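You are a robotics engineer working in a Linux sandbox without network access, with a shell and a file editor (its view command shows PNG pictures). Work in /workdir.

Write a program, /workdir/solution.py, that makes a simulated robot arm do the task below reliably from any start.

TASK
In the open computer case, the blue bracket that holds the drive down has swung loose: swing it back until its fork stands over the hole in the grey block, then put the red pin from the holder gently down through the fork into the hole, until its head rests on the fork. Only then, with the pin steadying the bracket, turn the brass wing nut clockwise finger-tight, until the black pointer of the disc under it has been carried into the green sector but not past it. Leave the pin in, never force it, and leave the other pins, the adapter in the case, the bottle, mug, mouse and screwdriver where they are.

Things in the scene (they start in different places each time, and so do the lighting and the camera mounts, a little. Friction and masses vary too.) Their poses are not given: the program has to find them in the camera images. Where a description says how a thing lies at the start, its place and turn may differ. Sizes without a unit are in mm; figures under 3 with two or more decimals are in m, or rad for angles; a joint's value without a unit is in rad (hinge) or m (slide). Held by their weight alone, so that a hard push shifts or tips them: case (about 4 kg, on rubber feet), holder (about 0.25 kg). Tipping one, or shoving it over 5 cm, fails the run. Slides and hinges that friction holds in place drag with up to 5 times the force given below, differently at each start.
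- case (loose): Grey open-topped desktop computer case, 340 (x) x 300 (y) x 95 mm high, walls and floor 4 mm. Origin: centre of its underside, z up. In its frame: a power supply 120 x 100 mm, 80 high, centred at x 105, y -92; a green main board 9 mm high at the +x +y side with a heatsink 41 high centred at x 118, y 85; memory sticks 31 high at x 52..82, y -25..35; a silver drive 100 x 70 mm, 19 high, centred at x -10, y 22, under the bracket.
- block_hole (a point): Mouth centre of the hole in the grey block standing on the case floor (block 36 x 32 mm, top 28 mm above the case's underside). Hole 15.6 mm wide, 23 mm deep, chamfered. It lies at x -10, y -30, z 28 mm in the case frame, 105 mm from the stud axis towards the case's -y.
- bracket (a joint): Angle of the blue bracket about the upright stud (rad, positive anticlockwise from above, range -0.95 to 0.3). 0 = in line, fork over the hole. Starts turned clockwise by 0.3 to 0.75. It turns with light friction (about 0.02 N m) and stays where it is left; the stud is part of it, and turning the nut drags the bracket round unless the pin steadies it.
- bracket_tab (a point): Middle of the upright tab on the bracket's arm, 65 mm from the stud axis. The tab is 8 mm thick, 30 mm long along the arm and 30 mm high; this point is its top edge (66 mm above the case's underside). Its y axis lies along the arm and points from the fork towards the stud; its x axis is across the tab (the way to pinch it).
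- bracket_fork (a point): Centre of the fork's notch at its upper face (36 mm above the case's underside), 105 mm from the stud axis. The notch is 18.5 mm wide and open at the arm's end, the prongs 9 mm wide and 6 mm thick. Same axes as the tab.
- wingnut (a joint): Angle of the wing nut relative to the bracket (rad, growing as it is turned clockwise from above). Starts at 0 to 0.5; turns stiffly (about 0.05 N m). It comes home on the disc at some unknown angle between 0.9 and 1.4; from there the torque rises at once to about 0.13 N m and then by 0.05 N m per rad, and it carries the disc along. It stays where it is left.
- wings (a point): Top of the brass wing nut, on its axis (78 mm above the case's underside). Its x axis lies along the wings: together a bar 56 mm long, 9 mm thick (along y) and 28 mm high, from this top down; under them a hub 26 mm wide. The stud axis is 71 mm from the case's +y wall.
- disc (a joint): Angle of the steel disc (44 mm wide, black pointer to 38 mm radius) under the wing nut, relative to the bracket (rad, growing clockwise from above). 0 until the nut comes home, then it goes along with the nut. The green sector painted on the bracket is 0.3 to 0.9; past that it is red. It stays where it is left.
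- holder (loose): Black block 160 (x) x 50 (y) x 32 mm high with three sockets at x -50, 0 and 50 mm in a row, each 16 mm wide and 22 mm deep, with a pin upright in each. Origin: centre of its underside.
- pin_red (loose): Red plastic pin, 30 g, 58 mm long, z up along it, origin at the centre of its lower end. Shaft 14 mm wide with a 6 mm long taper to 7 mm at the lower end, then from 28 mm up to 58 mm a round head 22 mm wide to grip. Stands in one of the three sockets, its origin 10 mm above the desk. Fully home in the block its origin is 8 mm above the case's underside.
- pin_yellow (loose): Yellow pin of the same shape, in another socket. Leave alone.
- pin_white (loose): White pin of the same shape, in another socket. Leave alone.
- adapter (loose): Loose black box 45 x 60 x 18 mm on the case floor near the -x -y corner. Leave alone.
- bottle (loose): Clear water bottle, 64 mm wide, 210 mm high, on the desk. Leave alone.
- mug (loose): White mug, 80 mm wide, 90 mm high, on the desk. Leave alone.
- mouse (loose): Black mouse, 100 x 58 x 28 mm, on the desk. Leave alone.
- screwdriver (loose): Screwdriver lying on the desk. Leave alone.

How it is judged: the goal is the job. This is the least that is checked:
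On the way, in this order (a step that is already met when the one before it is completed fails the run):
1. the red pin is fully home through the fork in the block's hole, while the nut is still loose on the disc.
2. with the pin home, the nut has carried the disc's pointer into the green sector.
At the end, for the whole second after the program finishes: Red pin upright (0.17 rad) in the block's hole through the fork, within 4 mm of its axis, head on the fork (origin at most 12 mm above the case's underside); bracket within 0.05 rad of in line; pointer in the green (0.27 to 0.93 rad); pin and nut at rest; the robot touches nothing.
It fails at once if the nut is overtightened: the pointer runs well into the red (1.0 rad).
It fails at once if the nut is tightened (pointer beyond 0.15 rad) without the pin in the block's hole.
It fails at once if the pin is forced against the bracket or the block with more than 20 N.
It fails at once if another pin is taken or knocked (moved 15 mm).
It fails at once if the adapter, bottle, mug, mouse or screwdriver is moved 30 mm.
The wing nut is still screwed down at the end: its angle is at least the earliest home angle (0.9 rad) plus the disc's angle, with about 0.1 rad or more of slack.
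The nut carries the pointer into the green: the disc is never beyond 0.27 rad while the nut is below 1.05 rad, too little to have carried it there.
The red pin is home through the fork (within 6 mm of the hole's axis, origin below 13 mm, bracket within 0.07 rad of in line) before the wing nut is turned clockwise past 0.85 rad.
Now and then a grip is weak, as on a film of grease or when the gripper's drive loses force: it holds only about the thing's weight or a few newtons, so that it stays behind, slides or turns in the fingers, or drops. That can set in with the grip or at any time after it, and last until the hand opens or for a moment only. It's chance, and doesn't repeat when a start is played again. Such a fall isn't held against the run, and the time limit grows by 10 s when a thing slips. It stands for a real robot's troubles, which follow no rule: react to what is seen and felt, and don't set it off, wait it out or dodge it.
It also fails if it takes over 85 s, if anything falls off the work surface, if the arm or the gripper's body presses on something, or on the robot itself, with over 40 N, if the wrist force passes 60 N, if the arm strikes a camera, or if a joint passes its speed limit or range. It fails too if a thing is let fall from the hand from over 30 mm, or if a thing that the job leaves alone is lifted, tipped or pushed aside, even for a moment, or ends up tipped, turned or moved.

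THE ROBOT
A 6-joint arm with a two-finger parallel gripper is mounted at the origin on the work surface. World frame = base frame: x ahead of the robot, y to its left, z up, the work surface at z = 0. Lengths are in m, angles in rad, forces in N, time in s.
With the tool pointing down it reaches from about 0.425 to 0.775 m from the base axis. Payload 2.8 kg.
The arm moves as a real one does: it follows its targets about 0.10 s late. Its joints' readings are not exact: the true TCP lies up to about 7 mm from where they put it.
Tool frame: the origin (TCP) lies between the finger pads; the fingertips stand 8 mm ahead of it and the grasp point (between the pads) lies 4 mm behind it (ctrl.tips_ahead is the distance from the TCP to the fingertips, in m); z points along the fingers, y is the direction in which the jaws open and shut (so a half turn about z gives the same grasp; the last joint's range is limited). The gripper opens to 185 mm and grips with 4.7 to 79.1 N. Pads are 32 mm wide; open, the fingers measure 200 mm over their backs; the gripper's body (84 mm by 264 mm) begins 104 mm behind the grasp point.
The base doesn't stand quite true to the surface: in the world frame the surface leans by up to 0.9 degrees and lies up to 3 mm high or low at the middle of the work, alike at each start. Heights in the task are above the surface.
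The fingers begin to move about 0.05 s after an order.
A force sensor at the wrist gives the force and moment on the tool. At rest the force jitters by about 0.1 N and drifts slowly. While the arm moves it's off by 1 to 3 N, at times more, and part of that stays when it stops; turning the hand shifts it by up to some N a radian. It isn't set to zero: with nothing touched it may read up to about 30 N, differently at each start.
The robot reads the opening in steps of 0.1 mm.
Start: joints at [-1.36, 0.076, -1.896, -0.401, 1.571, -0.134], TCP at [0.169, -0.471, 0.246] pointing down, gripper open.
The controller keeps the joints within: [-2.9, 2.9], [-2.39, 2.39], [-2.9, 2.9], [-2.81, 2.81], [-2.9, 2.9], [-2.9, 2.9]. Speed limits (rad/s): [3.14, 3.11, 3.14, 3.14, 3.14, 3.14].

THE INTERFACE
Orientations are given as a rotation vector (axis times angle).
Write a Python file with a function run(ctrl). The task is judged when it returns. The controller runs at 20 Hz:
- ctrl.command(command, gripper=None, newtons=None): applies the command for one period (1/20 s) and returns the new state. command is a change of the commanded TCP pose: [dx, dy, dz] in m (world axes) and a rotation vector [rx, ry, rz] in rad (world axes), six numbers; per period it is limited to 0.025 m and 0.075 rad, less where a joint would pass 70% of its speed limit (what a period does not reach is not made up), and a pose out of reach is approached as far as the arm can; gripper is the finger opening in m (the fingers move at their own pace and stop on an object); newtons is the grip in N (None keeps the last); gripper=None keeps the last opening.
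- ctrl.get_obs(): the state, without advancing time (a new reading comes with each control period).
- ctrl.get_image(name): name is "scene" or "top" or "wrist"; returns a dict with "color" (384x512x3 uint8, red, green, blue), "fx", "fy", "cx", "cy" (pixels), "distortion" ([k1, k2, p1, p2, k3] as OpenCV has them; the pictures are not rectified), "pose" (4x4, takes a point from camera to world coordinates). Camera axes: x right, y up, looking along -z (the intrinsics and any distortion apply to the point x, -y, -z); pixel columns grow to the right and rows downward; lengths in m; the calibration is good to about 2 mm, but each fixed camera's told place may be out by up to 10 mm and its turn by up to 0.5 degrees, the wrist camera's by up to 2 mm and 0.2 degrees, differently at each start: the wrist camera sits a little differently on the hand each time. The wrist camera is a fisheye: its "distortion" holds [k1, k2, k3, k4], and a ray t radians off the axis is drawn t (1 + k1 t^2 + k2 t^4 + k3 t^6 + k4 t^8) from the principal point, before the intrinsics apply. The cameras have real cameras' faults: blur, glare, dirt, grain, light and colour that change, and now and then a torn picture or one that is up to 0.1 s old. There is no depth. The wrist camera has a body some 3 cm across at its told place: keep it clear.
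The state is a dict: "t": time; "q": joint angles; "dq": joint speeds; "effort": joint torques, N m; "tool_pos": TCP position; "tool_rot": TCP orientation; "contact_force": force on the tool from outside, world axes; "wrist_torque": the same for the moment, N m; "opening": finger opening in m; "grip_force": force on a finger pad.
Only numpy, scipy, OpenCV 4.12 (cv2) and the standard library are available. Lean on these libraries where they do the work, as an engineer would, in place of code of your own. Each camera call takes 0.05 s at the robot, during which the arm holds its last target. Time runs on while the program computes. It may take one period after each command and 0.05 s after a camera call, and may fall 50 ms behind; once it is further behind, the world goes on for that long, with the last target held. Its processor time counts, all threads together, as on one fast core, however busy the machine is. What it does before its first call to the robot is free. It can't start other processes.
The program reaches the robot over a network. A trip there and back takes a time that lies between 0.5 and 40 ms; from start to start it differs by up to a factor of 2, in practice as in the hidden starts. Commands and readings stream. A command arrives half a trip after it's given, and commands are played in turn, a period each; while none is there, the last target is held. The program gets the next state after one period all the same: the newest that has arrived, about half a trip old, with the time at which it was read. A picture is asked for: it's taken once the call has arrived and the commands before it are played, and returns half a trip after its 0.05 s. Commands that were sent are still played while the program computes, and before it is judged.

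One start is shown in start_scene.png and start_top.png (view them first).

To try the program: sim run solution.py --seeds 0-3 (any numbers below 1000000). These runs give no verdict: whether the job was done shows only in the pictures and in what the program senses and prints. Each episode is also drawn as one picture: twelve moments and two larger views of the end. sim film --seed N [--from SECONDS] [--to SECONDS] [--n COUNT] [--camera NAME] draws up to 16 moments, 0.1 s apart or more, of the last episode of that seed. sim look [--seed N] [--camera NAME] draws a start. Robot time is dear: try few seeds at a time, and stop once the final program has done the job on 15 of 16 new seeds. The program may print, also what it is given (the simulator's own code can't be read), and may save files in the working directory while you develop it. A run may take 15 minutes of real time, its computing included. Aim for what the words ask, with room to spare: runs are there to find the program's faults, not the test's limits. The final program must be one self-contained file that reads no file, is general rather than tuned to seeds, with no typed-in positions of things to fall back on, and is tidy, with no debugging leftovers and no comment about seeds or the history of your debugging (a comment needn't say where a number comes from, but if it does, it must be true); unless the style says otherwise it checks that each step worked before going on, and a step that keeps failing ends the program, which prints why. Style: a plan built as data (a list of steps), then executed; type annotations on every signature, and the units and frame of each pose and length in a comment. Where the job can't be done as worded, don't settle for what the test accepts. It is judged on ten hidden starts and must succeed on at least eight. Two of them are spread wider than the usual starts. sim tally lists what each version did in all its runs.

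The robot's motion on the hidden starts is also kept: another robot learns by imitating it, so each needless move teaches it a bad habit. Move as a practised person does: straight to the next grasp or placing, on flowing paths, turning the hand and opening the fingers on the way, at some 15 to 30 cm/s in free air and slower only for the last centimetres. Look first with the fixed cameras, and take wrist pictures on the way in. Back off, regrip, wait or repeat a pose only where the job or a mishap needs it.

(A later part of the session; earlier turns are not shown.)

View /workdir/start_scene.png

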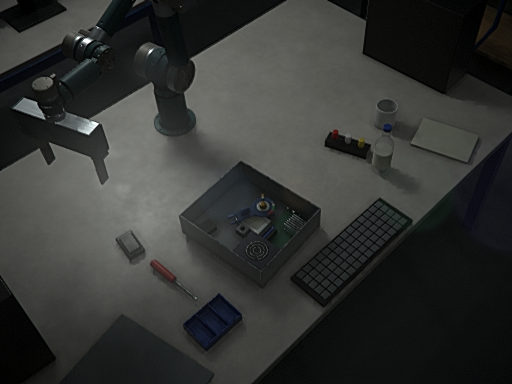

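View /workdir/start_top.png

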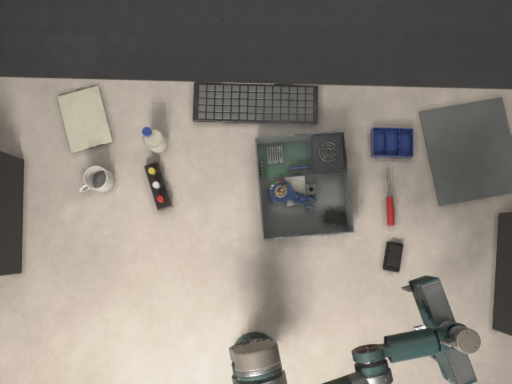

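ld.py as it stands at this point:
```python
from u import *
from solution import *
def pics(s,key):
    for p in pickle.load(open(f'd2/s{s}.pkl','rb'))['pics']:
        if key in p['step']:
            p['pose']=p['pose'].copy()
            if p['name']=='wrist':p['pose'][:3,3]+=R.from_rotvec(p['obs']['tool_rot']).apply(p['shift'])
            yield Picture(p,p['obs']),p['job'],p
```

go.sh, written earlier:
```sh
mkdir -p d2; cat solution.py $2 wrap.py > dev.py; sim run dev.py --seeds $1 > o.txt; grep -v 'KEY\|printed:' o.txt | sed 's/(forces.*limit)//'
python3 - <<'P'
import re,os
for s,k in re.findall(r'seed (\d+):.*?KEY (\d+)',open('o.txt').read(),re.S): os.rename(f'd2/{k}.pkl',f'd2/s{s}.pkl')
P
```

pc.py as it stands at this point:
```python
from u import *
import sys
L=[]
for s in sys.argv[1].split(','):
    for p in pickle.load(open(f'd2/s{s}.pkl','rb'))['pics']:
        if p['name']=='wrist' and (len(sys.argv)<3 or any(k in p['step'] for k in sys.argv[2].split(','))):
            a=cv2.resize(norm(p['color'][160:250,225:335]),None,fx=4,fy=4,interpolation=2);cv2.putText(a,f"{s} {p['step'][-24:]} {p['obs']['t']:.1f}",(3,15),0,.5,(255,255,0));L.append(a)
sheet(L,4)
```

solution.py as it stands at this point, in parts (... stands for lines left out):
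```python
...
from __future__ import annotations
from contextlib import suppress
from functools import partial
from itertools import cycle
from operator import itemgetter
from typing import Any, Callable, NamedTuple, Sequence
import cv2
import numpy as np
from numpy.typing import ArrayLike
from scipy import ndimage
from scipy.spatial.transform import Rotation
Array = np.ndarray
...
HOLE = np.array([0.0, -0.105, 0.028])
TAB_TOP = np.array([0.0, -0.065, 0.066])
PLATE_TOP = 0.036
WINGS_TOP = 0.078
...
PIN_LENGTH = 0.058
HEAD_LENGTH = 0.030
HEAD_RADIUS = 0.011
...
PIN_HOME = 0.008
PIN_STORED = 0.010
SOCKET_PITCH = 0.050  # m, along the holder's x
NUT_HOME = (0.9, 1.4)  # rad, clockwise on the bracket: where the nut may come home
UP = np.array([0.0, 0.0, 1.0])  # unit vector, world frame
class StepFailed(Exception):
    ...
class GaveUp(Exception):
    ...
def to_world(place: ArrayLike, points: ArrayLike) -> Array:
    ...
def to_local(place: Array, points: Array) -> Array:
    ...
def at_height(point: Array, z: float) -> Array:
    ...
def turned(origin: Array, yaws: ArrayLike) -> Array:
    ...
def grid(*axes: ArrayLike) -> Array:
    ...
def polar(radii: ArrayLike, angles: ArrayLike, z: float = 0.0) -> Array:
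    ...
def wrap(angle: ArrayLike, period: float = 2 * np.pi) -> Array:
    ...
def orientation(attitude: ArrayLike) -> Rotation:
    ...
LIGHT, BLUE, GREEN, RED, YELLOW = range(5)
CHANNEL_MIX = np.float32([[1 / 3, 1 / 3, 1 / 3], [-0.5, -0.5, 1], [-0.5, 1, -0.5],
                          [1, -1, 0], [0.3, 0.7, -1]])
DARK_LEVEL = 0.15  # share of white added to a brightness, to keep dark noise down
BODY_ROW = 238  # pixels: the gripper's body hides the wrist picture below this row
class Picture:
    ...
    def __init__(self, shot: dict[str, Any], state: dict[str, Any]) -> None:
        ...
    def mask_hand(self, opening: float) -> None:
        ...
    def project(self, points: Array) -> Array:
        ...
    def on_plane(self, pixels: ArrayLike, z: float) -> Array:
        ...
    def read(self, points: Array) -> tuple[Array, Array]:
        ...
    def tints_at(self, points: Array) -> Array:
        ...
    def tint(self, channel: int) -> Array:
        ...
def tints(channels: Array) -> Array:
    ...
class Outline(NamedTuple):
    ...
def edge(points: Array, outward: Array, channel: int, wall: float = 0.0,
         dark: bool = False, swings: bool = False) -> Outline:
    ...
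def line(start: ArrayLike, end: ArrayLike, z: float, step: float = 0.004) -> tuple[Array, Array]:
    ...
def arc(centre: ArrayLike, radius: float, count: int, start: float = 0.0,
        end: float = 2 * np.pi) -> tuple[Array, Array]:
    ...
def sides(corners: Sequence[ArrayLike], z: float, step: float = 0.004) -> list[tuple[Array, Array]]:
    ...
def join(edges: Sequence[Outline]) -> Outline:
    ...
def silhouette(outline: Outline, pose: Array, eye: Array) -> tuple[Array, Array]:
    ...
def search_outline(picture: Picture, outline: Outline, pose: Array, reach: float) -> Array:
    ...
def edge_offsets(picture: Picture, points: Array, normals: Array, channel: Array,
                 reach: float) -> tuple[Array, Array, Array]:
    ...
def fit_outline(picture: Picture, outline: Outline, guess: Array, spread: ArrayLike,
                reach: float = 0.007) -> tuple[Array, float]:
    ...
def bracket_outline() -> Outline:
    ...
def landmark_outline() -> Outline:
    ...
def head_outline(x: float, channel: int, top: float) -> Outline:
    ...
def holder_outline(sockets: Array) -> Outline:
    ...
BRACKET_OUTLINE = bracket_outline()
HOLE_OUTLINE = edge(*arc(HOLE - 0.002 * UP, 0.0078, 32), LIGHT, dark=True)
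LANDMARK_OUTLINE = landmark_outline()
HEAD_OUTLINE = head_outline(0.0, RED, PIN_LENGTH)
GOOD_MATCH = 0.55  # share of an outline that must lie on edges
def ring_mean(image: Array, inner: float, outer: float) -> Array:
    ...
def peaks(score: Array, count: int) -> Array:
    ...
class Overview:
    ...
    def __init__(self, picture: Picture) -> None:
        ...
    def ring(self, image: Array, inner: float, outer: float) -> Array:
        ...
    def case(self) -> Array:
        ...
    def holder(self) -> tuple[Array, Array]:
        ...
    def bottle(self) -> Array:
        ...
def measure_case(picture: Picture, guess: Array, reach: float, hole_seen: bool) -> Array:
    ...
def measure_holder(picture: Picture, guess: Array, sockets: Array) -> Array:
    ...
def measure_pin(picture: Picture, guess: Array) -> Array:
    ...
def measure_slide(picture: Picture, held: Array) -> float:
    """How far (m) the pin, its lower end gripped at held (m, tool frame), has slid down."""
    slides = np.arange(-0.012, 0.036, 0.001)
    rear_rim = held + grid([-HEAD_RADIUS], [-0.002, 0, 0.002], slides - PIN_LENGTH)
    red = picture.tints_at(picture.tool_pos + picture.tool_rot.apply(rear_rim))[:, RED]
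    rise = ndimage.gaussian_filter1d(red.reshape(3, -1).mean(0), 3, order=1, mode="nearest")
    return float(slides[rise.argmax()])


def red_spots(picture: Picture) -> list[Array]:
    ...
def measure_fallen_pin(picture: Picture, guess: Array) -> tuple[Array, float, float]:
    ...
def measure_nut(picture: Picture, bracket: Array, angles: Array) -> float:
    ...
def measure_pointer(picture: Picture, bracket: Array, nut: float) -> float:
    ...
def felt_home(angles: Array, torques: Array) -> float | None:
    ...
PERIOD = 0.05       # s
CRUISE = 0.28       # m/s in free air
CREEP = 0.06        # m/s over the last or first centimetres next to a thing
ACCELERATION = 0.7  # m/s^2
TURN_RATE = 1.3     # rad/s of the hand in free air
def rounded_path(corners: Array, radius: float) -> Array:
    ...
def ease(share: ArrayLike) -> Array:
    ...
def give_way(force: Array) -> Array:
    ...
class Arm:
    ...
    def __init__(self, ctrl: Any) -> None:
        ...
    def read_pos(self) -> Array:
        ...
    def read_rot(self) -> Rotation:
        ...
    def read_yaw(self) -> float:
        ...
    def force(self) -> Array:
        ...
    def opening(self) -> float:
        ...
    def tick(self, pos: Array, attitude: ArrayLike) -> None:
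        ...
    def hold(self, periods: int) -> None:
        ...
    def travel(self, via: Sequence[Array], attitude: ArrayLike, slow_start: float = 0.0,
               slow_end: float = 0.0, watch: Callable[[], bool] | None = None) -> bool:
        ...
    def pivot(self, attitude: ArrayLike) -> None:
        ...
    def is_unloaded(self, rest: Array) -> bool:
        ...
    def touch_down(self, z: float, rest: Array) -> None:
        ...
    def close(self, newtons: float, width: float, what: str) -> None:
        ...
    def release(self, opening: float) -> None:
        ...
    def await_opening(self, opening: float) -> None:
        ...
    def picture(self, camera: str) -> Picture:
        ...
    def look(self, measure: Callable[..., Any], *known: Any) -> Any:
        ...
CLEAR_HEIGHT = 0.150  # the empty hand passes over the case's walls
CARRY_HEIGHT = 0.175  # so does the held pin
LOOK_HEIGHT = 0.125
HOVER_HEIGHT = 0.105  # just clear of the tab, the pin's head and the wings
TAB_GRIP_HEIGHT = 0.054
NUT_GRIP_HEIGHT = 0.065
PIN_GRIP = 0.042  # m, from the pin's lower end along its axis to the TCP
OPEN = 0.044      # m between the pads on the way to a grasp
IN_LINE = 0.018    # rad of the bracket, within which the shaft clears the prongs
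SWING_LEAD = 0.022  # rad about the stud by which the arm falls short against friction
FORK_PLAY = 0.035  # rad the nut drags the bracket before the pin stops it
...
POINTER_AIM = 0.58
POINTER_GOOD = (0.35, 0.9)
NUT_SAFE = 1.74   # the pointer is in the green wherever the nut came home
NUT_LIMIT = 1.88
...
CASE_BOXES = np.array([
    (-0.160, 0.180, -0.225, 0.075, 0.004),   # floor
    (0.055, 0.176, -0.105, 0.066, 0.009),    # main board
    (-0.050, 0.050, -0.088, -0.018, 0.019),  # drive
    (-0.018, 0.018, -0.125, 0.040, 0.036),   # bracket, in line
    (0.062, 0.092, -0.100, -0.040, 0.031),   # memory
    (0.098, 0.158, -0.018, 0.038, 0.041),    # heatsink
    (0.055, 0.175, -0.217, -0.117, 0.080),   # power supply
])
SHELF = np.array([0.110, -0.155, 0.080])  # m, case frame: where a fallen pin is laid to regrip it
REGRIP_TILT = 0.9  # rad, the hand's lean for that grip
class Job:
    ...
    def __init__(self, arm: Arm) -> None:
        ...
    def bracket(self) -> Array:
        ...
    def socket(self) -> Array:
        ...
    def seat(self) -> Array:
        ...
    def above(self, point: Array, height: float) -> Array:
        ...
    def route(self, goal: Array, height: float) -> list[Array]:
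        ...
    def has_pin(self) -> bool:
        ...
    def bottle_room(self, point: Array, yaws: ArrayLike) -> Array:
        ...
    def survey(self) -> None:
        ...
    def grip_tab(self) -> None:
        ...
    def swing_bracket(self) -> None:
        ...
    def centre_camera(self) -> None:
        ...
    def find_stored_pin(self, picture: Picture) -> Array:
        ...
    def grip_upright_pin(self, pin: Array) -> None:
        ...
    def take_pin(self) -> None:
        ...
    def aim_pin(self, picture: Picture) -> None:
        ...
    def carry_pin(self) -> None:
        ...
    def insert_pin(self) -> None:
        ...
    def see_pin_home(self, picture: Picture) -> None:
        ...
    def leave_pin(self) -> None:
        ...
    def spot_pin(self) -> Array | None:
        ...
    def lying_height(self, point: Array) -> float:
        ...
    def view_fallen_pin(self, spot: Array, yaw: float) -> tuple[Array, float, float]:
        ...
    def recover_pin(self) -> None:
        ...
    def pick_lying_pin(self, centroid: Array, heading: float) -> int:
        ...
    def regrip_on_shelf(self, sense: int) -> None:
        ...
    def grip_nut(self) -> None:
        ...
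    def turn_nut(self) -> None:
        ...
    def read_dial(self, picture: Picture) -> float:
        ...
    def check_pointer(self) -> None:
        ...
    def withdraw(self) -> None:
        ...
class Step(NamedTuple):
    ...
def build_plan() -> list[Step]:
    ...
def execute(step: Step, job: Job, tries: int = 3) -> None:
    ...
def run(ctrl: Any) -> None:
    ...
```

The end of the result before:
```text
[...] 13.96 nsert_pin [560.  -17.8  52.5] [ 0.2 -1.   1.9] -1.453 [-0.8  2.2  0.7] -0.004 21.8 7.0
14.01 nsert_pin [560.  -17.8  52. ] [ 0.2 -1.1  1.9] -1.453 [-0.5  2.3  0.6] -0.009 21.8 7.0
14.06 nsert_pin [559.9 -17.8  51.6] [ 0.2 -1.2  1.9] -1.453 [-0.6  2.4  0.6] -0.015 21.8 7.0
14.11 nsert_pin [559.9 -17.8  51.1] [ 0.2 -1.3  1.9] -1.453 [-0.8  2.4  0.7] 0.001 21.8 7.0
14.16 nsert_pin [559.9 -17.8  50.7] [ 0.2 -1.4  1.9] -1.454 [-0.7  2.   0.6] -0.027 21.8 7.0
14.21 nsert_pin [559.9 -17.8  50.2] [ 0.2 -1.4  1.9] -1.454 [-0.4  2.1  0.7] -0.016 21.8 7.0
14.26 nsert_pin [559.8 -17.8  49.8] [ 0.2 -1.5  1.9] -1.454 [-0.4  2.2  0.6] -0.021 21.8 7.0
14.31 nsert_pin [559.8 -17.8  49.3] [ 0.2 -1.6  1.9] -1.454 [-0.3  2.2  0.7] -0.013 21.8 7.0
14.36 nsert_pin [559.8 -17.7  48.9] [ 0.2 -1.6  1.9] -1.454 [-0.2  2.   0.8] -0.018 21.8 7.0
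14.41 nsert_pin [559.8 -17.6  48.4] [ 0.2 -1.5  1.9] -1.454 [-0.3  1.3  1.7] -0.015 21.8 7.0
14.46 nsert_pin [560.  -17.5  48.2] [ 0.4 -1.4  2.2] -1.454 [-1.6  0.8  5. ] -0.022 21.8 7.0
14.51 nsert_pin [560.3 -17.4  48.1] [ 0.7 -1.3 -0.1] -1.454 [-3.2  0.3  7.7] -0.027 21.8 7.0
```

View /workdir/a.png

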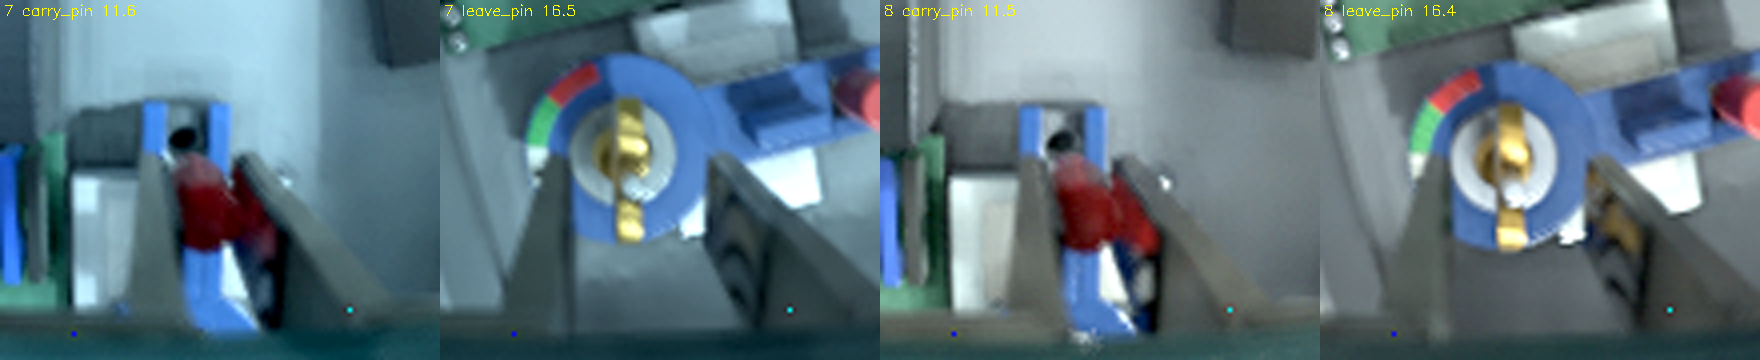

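```bash
cd /workdir; python3 - <<'E'
s=open('solution.py').read()
s=s.replace("rear_rim = held + grid([-HEAD_RADIUS], [-0.002, 0, 0.002], slides - PIN_LENGTH)","rim = HEAD_RADIUS - 0.0018  # m: the shaded top looks this much smaller than it is\n    rear_rim = held + grid([-rim], [-0.002, 0, 0.002], slides - PIN_LENGTH)")
s=s.replace("red = picture.tints_at(picture.tool_pos + picture.tool_rot.apply(rear_rim))[:, RED]","red = picture.read(picture.tool_pos + picture.tool_rot.apply(rear_rim))[0][:, RED]")
open('solution.py','w').write(s)
E
bash go.sh 9; grep -q Done o.txt && bash go.sh 10-16;  python3 pc.py 9,10,11,12,13,14,15,16 leave,check
```

View /workdir/a.png

```text
seed 9: ran (21.75 s, 0.07 s of it while the program computed)
  peaks : {'wrist_N': 13.72, 'joint_speed': 0.4}
    swing -0.008 shift -1.2 z -0.1 | slide -3 [ 0. -0. 43.] | seat [ 0.1 -0.4  2.3] | pin 0.4 nut0 0.08 | br -0.036 nut 1.65 hand 1.67 home 1.09 ptr 0.53
    Done: the pin is home and the pointer is in the green.
    pics 8
1 run
seed 10: ran (22.93 s, 0.05 s of it while the program computed)
  peaks : {'wrist_N': 15.66, 'joint_speed': 0.47}
    swing 0.017 shift 0.0 z -1.3 | slide -1 [ 0. -0. 43.] | seat [-0.2 -0.4  1.4] | pin 0.7 nut0 0.36 | br -0.036 nut 1.85 hand 1.88 home 1.43 ptr 0.82
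    Done: the pin is home and the pointer is in the green.
    pics 10
seed 11: ran (33.93 s)
  peaks : {'wrist_N': 13.67, 'joint_speed': 0.42}
    swing -0.001 shift -1.2 z -1.3 | slide -1 [ 0. -0. 42.] | seat [ 0.5 -0.9 -3.3] | Trying again to leave the pin home: the pin's head does not rest on the fork
    spot_pin [ 0.4969 -0.1405  0.02  ] t 16.6083
    view_fallen_pin (array([ 0.5159, -0.1433,  0.0446]), -2.0163568099352207, 0.024161760810736066) t 18.1583
    slide -3 [-1.  0. 43.] | seat [-0.1  2.8  5. ] | pin 1.3 nut0 0.02 | br -0.035 nut 1.71 hand 1.74 home -1.00 ptr 0.24
    Trying again to check the pointer: the pointer stands at 0.24 rad, not well in the green
    br -0.034 nut 1.86 hand 1.88 home 1.47 ptr 0.38
    Done: the pin is home and the pointer is in the green.
    pics 17
seed 12: ran (26.52 s, 0.05 s of it while the program computed)
  peaks : {'wrist_N': 12.75, 'joint_speed': 0.42}
    swing -0.009 shift 0.0 z 0.7 | slide -2 [ 0. -0. 43.] | seat [ 0.2 -0.6 -3.7] | pin 0.4 nut0 0.06 | br -0.039 nut 1.42 hand 1.44 home 0.87 ptr 0.03
    Trying again to check the pointer: the pointer stands at 0.03 rad, not well in the green
    br -0.037 nut 1.72 hand 1.74 home -1.00 ptr 0.31
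    Trying again to check the pointer: the pointer stands at 0.31 rad, not well in the green
    br -0.035 nut 1.86 hand 1.88 home 1.41 ptr 0.49
    Done: the pin is home and the pointer is in the green.
    pics 9
seed 13: ran (23.57 s, 0.05 s of it while the program computed)
  peaks : {'wrist_N': 16.8, 'joint_speed': 0.37}
    swing -0.010 shift -1.4 z 0.1 | slide 3 [ 0.  0. 43.] | seat [-1.8  0.3  5.8] | pin 0.9 nut0 0.46 | br -0.035 nut 1.87 hand 1.88 home 1.33 ptr 0.49
    Done: the pin is home and the pointer is in the green.
    pics 7
seed 14: ran (55.48 s, 0.06 s of it while the program computed)
  peaks : {'wrist_N': 13.79, 'joint_speed': 0.51}
    swing -0.000 shift -0.5 z -0.4 | slide -1 [ 0. -0. 43.] | seat [ 0.6 -0.8 -5.6] | Trying again to leave the pin home: the pin's head does not rest on the fork
    spot_pin [ 0.5458 -0.1788  0.02  ] t 18.7167
    view_fallen_pin (array([ 0.5593, -0.206 ,  0.0451]), 0.9762894638045195, 0.02743182369183107) t 20.0
    slide -2 [-0.  0. 43.] | seat [-0.2  3.2 -5. ] | Trying again to leave the pin home: the pin's head does not rest on the fork
    spot_pin [ 0.5855 -0.4741  0.02  ] t 29.1083
    view_fallen_pin (array([ 0.5668, -0.5071,  0.0092]), 1.0750200447096774, 0.10328175789260403) t 31.6
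    slide -6 [20. -0. 40.] | Trying again to insert the pin: the pin does not enter the hole
    slide 33 [20. -0. 40.] | Trying again to insert the pin: the pin does not enter the hole
    slide 31 [20. -0. 40.] | Stopped: could not insert the pin: the pin does not enter the hole
    pics 24
seed 15: ran (22.16 s, 0.09 s of it while the program computed)
  peaks : {'wrist_N': 13.74, 'joint_speed': 0.46}
    swing 0.016 shift 0.0 z 0.9 | slide -2 [-0. -0. 43.] | seat [-0.9 -0.6  2.2] | pin 0.5 nut0 0.45 | br -0.035 nut 1.68 hand 1.70 home 1.13 ptr 0.56
    Done: the pin is home and the pointer is in the green.
    pics 10
seed 16: ran (24.32 s, 0.07 s of it while the program computed)
  peaks : {'wrist_N': 11.38, 'joint_speed': 0.45}
    swing 0.016 shift -0.1 z 0.0 | slide -2 [ 0. -0. 43.] | seat [ 0.4 -0.5  1.7] | pin 0.3 nut0 0.38 | br -0.034 nut 1.70 hand 1.74 home -1.00 ptr 0.32
    Trying again to check the pointer: the pointer stands at 0.32 rad, not well in the green
    br -0.033 nut 1.83 hand 1.88 home 1.38 ptr 0.45
    Done: the pin is home and the pointer is in the green.
    pics 8
7 run
```

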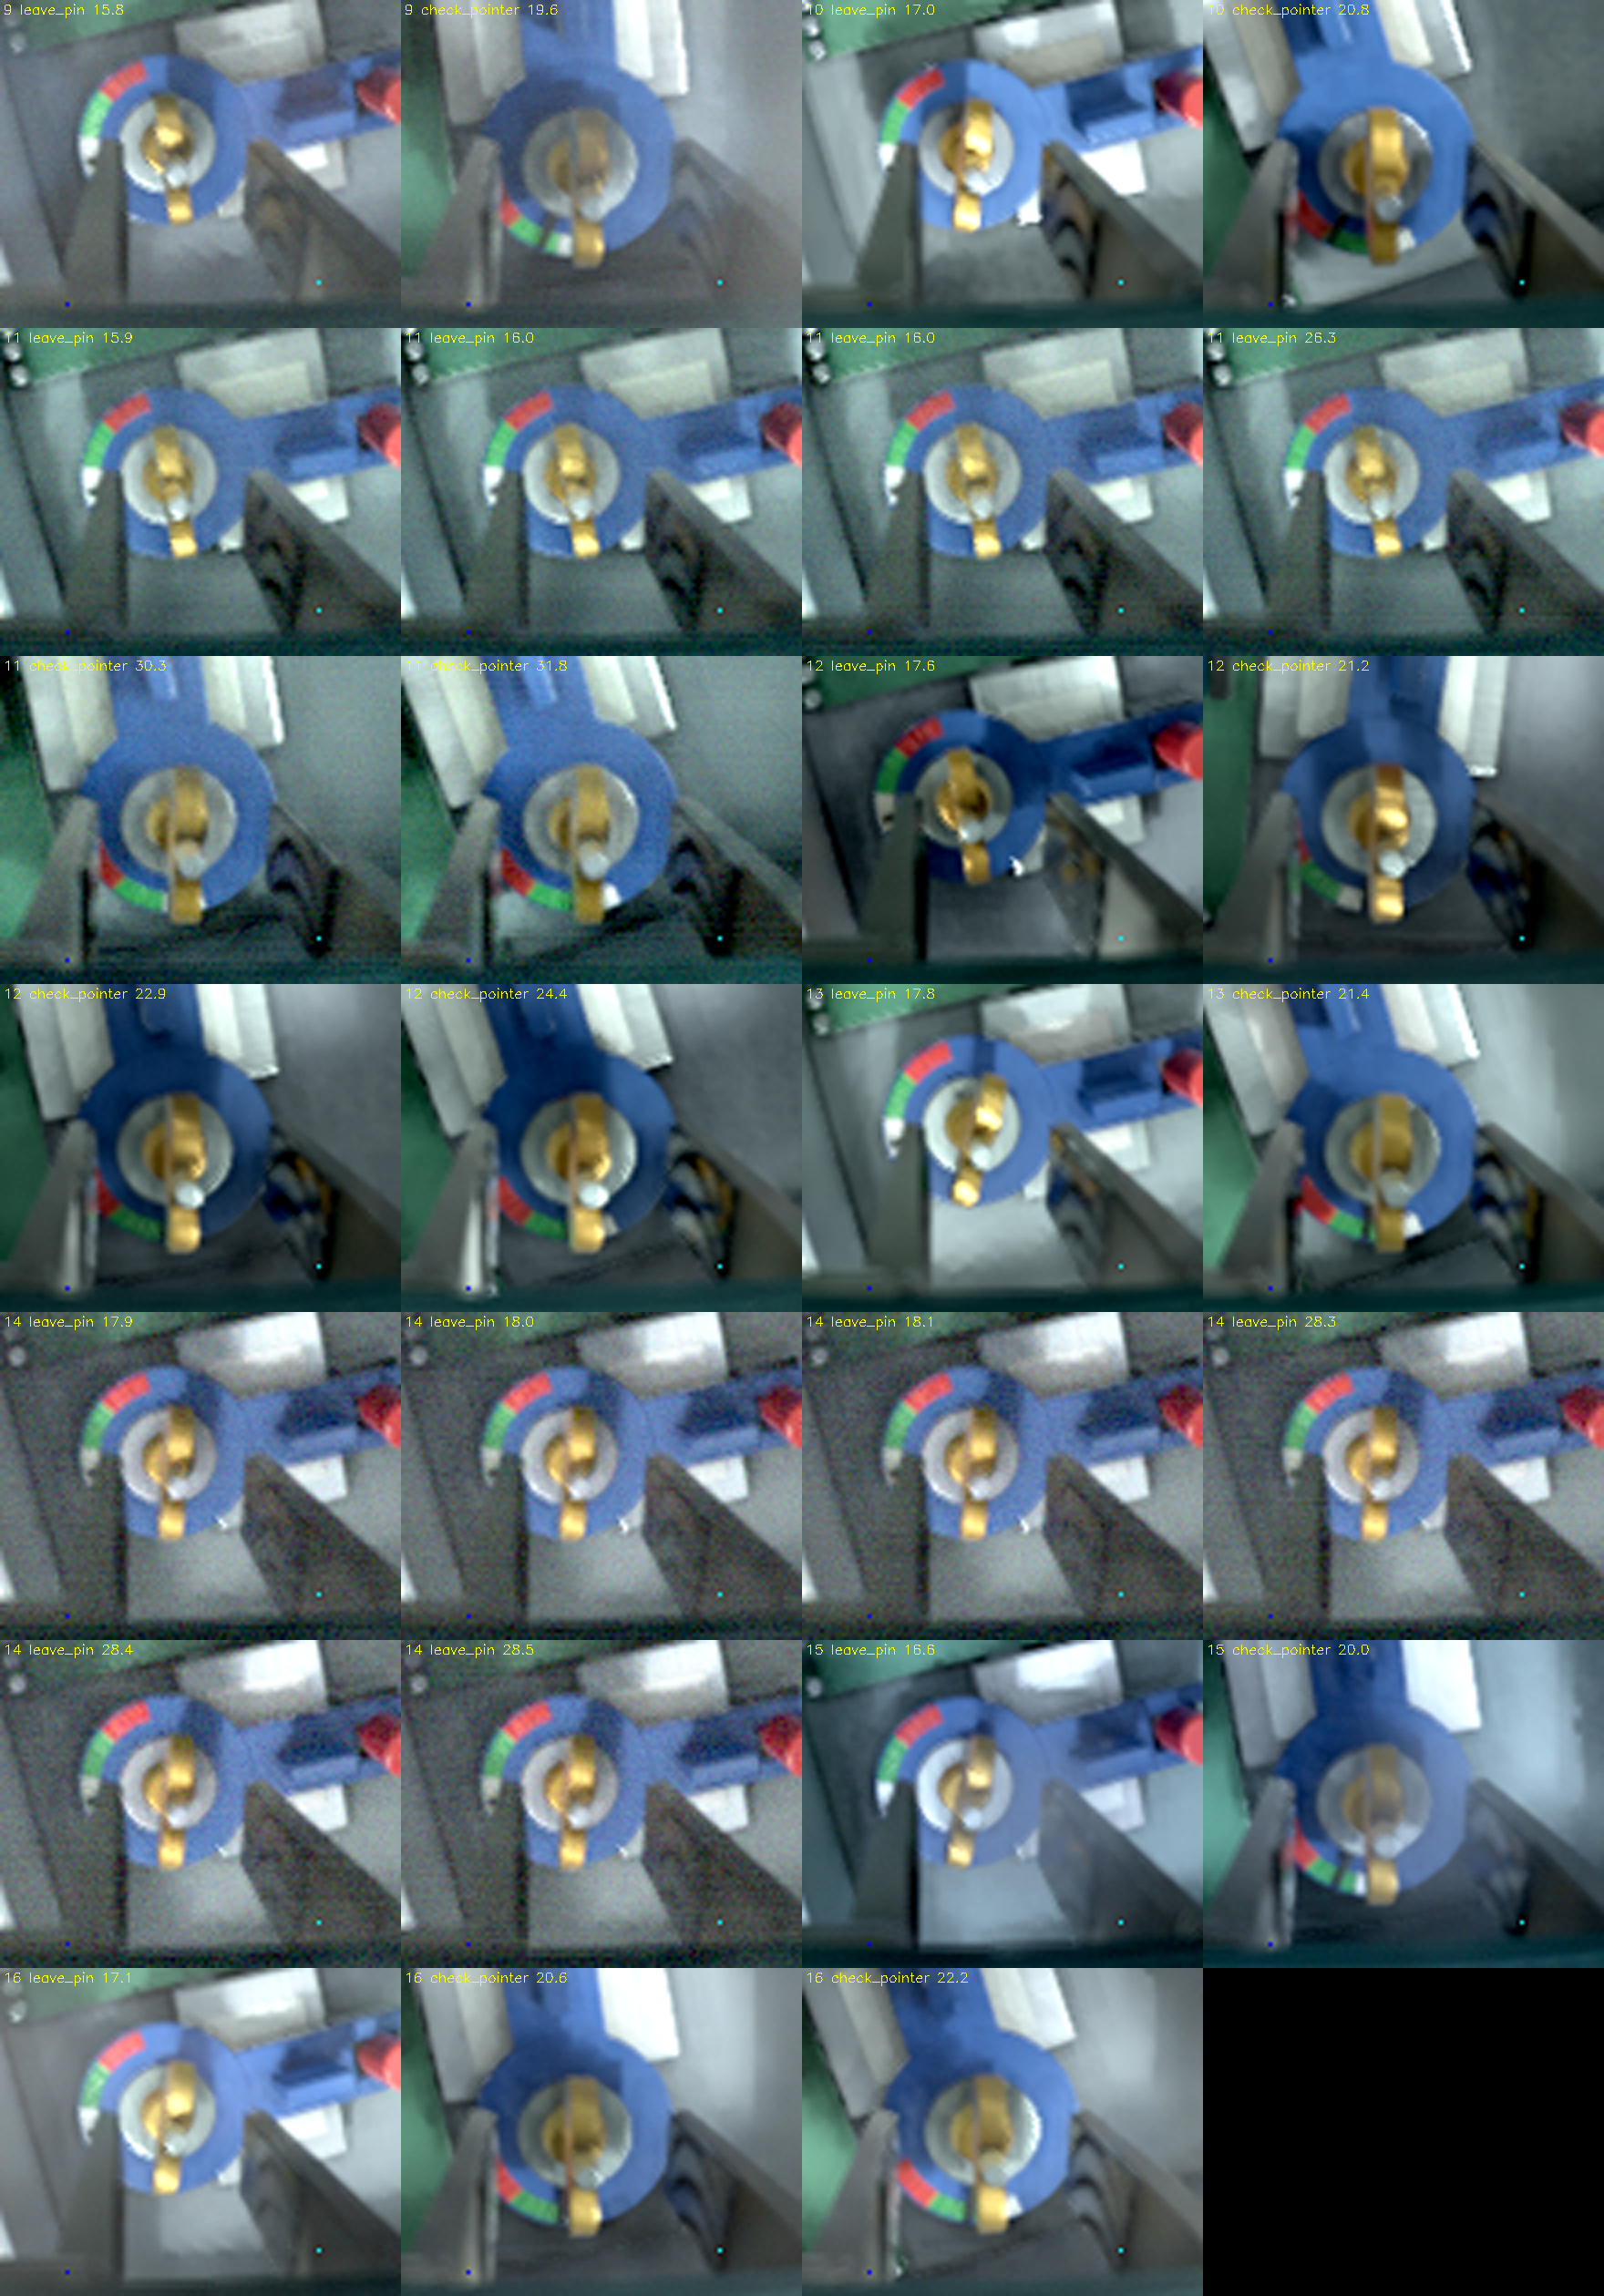

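```bash
cd /workdir; cat > tq.py <<'E'
from ld import *
import sys
L=[]
for s in sys.argv[1].split(','):
    d=pickle.load(open(f'd2/s{s}.pkl','rb'));lg=[o for o in d['log'] if 'turn' in o['step'] and o['grip_force']>1]
    cy=[p for p in d['pics'] if 'case' in p.get('job',{})][-1]['job']['case'][3]
    m=R.from_rotvec([o['tool_rot'] for o in lg]).as_matrix();a=cy-.035-np.arctan2(m[:,1,0],m[:,0,0])
    T=np.array([o['wrist_torque'] for o in lg]);F=np.array([o['contact_force'] for o in lg]);E=np.array([o['effort'][5] for o in lg]);op=np.array([o['opening'] for o in lg])
    im=np.full((400,600,3),255,'u1')
    for x in np.arange(0,2,.1):cv2.line(im,(int(x*300),0),(int(x*300),400),(150,)*3 if round(x*10) in(9,14) else (230,)*3)
    for y in range(20,400,70):cv2.line(im,(0,y),(600,y),(220,)*3)
    for v,c in(((T-T[0])[:,2]*700,(255,0,0)),((E-E[0])*100,(0,0,0)),((F-F[0])[:,0]*7,(0,160,0)),((F-F[0])[:,1]*7,(0,200,200)),((F-F[0])[:,2]*7,(0,0,255)),((op-op[0])*1e5,(200,0,200))):
        cv2.polylines(im,[np.int32(np.c_[a*300,300-v])],False,c,1,cv2.LINE_AA)
    cv2.putText(im,s,(5,20),0,.7,(0,0,0));L.append(im)
sheet(L,3,'b.png')
E
python3 tq.py 4,5,6,9,10,11,12,13,15,16
python3 - <<'E'
from ld import *
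L=[]
for s in range(7,17):
    for key in('grip_tab','swing','carry','leave','take'):
      for P,j,p in list(pics(s,key))[:3]:
        try:
            if key=='take':
                h=measure_holder(P,j['holder'],j['sockets']);print(s,key,j['holder'],h,measure_pin(P,to_world(h,[j['sockets'][0],0,.01])));continue
            g=j['case'].copy()
            if key=='swing':g[4]=0
            c=measure_case(P,g,{'grip_tab':.036,'leave':.006}.get(key,0),key in('grip_tab','swing'));x=''
            if key=='leave':
                seat=to_world(c,[0,-.105,.008]);x=to_local(c,measure_pin(P,seat))-[0,-.105,.008]
            print(s,key,c,x)
        except StepFailed as e:print(s,key,e)
      if key=='leave':
        a=cv2.resize(norm(p['color']),None,fx=6,fy=6,interpolation=2)
        for u in P.project(np.vstack([silhouette(HEAD_OUTLINE,np.r_[seat,0,0],P.pose[:3,3])[0],silhouette(BRACKET_OUTLINE,c,P.pose[:3,3])[0]])):cv2.circle(a,tuple(np.int32(u*6+3).tolist()),1,(0,255,255),-1)
        L.append(a[950:1250,1800:2200])
sheet(L,4)
E
```

View /workdir/b.png

View /workdir/a.png

```text
7 grip_tab [ 0.4718  0.038  -0.0014 -0.123  -0.3925] 
7 swing [ 0.4719  0.0382 -0.0002 -0.1247  0.0002] 
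7 carry [ 0.4715  0.0375 -0.0033 -0.1161 -0.0112] 
7 leave [ 0.4707  0.0375 -0.0018 -0.1201 -0.0084] [ 0.0003  0.0001 -0.    ]
7 take [ 0.3808  0.3164 -0.0014  0.1584] [ 0.3788  0.3125 -0.0038  0.1318] [0.3291 0.306  0.0062]
8 grip_tab [ 0.5471  0.0864 -0.0024  0.1211 -0.7049] 
8 swing [ 0.5468  0.0873 -0.0007  0.1186  0.0101] 
8 carry [ 0.5468  0.0864 -0.0041  0.1276 -0.0035] 
8 leave [ 0.5453  0.0861 -0.0023  0.1229 -0.0029] [0.0001 0.     0.    ]
8 take [ 0.4654  0.248  -0.0024  0.0384] [ 0.4625  0.2449 -0.0036  0.0332] [0.4124 0.2432 0.0064]
9 grip_tab [ 0.4988  0.0447 -0.0016  0.1111 -0.6303] 
9 swing [ 0.4991  0.0445  0.      0.1091 -0.0222] 
9 swing [ 0.4989  0.0443 -0.0001  0.1105 -0.0076] 
9 carry [ 0.5002  0.0435 -0.0036  0.1202 -0.0223] 
9 leave [ 0.4997  0.0441 -0.0017  0.1132 -0.0168] [ 0.0002  0.0003 -0.    ]
9 take [ 0.5509  0.2238 -0.0016  0.0684] [ 0.5509  0.2253 -0.003   0.1344] [0.5013 0.2189 0.007 ]
10 grip_tab [ 0.4976 -0.0278 -0.0027 -0.0303 -0.6484] 
10 swing [ 0.4972 -0.0263 -0.0012 -0.0334  0.0226] 
10 swing [ 0.4972 -0.0264 -0.0013 -0.0338  0.0232] 
10 swing [ 0.4972 -0.0265 -0.0013 -0.0335  0.0235] 
10 carry [ 0.4975 -0.0267 -0.0039 -0.0277  0.0039] 
10 leave [ 0.4944 -0.0269 -0.0037 -0.0273  0.0024] [0.0003 0.0006 0.    ]
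10 take [ 0.4845  0.244  -0.0027  0.0384] [ 0.4776  0.2427 -0.0045  0.0287] [0.4278 0.2412 0.0055]
11 grip_tab [ 0.5313 -0.0373 -0.0025 -0.0778 -0.4372] 
11 swing [ 0.5307 -0.0377 -0.0013 -0.0774 -0.001 ] 
11 carry [ 0.5317 -0.0388 -0.0047 -0.068  -0.0107] 
11 carry [ 0.5315 -0.0389 -0.0044 -0.0668 -0.0383] 
11 leave [ 0.5292 -0.0394 -0.0026 -0.0724 -0.044 ] [-0.004   0.0013  0.    ]
11 leave [ 0.5293 -0.0396 -0.0026 -0.0728 -0.0446] [-0.004   0.0013  0.    ]
11 leave [ 0.5292 -0.0394 -0.0024 -0.0725 -0.0449] [-0.0039  0.0012  0.    ]
11 take [ 0.4074  0.2254 -0.0025  2.8884] [ 0.4042  0.2199 -0.0041  2.902 ] [0.4044 0.2202 0.0059]
12 grip_tab [ 0.476  -0.0586 -0.0002  0.0401 -0.5154] 
12 swing [ 0.4762 -0.0587  0.0007  0.0402 -0.0091] 
12 carry [ 0.4764 -0.0593 -0.0023  0.0482 -0.0194] 
12 leave [ 0.4756 -0.0581 -0.0003  0.0437 -0.0146] [ 0.0004 -0.0001 -0.    ]
12 take [ 0.508   0.4284 -0.0002 -2.9016] [ 0.5041  0.4261 -0.0025 -2.8879] [0.5524 0.4387 0.0075]
13 grip_tab [ 0.5676  0.0365 -0.0014 -0.1102 -0.3437] 
13 swing [ 0.5678  0.0367  0.0001 -0.112  -0.0097] 
13 carry [ 0.5691  0.0355 -0.0031 -0.104  -0.0178] 
13 leave [ 0.5686  0.0358 -0.001  -0.1082 -0.0158] [-0.0008  0.0004 -0.    ]
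13 take [ 0.5434  0.356  -0.0014 -2.7216] [ 0.54    0.3515 -0.0034 -2.7352] [0.54   0.3516 0.0066]
14 grip_tab [ 0.5501 -0.0991 -0.0012  0.1514 -0.5404] 
14 swing [ 0.5494 -0.0996 -0.0004  0.1521 -0.0003] 
14 carry [ 0.5502 -0.0996 -0.0022  0.1564 -0.0061] 
14 carry [ 0.5502 -0.0999 -0.003   0.1594 -0.0405] 
14 carry [ 0.5488 -0.0997 -0.0013  0.1703 -0.0387] 
14 leave [ 0.5483 -0.1009 -0.002   0.1574 -0.0421] [-0.0041  0.0015 -0.    ]
14 leave [ 0.5483 -0.1008 -0.0019  0.1573 -0.04  ] [-0.0044  0.0015 -0.    ]
14 leave [ 0.5484 -0.1006 -0.0019  0.1563 -0.0434] [-0.0043  0.0015 -0.    ]
14 take [ 0.408   0.3697 -0.0012  0.3084] [ 0.4093  0.3626 -0.0042  0.2046] [0.36   0.3526 0.0058]
15 grip_tab [ 0.5168 -0.0025  0.0002 -0.2084 -0.5415] 
15 swing [ 0.5169 -0.0017  0.001  -0.2075  0.0234] 
15 swing [ 0.5169 -0.0018  0.0009 -0.2073  0.024 ] 
15 swing [ 0.5168 -0.0017  0.001  -0.2073  0.024 ] 
15 carry [ 0.518  -0.0014 -0.0011 -0.2077  0.0047] 
15 leave [ 0.5147 -0.0003 -0.0011 -0.2003  0.0024] [ 0.0004  0.0004 -0.    ]
15 take [0.4851 0.207  0.0002 2.9784] [ 0.4799  0.2099 -0.001   2.9647] [0.5296 0.2012 0.009 ]
16 grip_tab [ 0.5774  0.0817 -0.0013 -0.0742 -0.7296] 
16 swing [ 0.5764  0.0824  0.     -0.0733  0.0156] 
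16 carry [ 0.5771  0.0821 -0.0025 -0.0712  0.0049] 
16 leave [ 0.5744  0.081  -0.0014 -0.0689  0.0036] [ 0.0003  0.0001 -0.    ]
16 take [ 0.3922  0.4038 -0.0013  0.4284] [ 0.3875  0.4028 -0.0032  0.4094] [0.3415 0.3831 0.0068]
```

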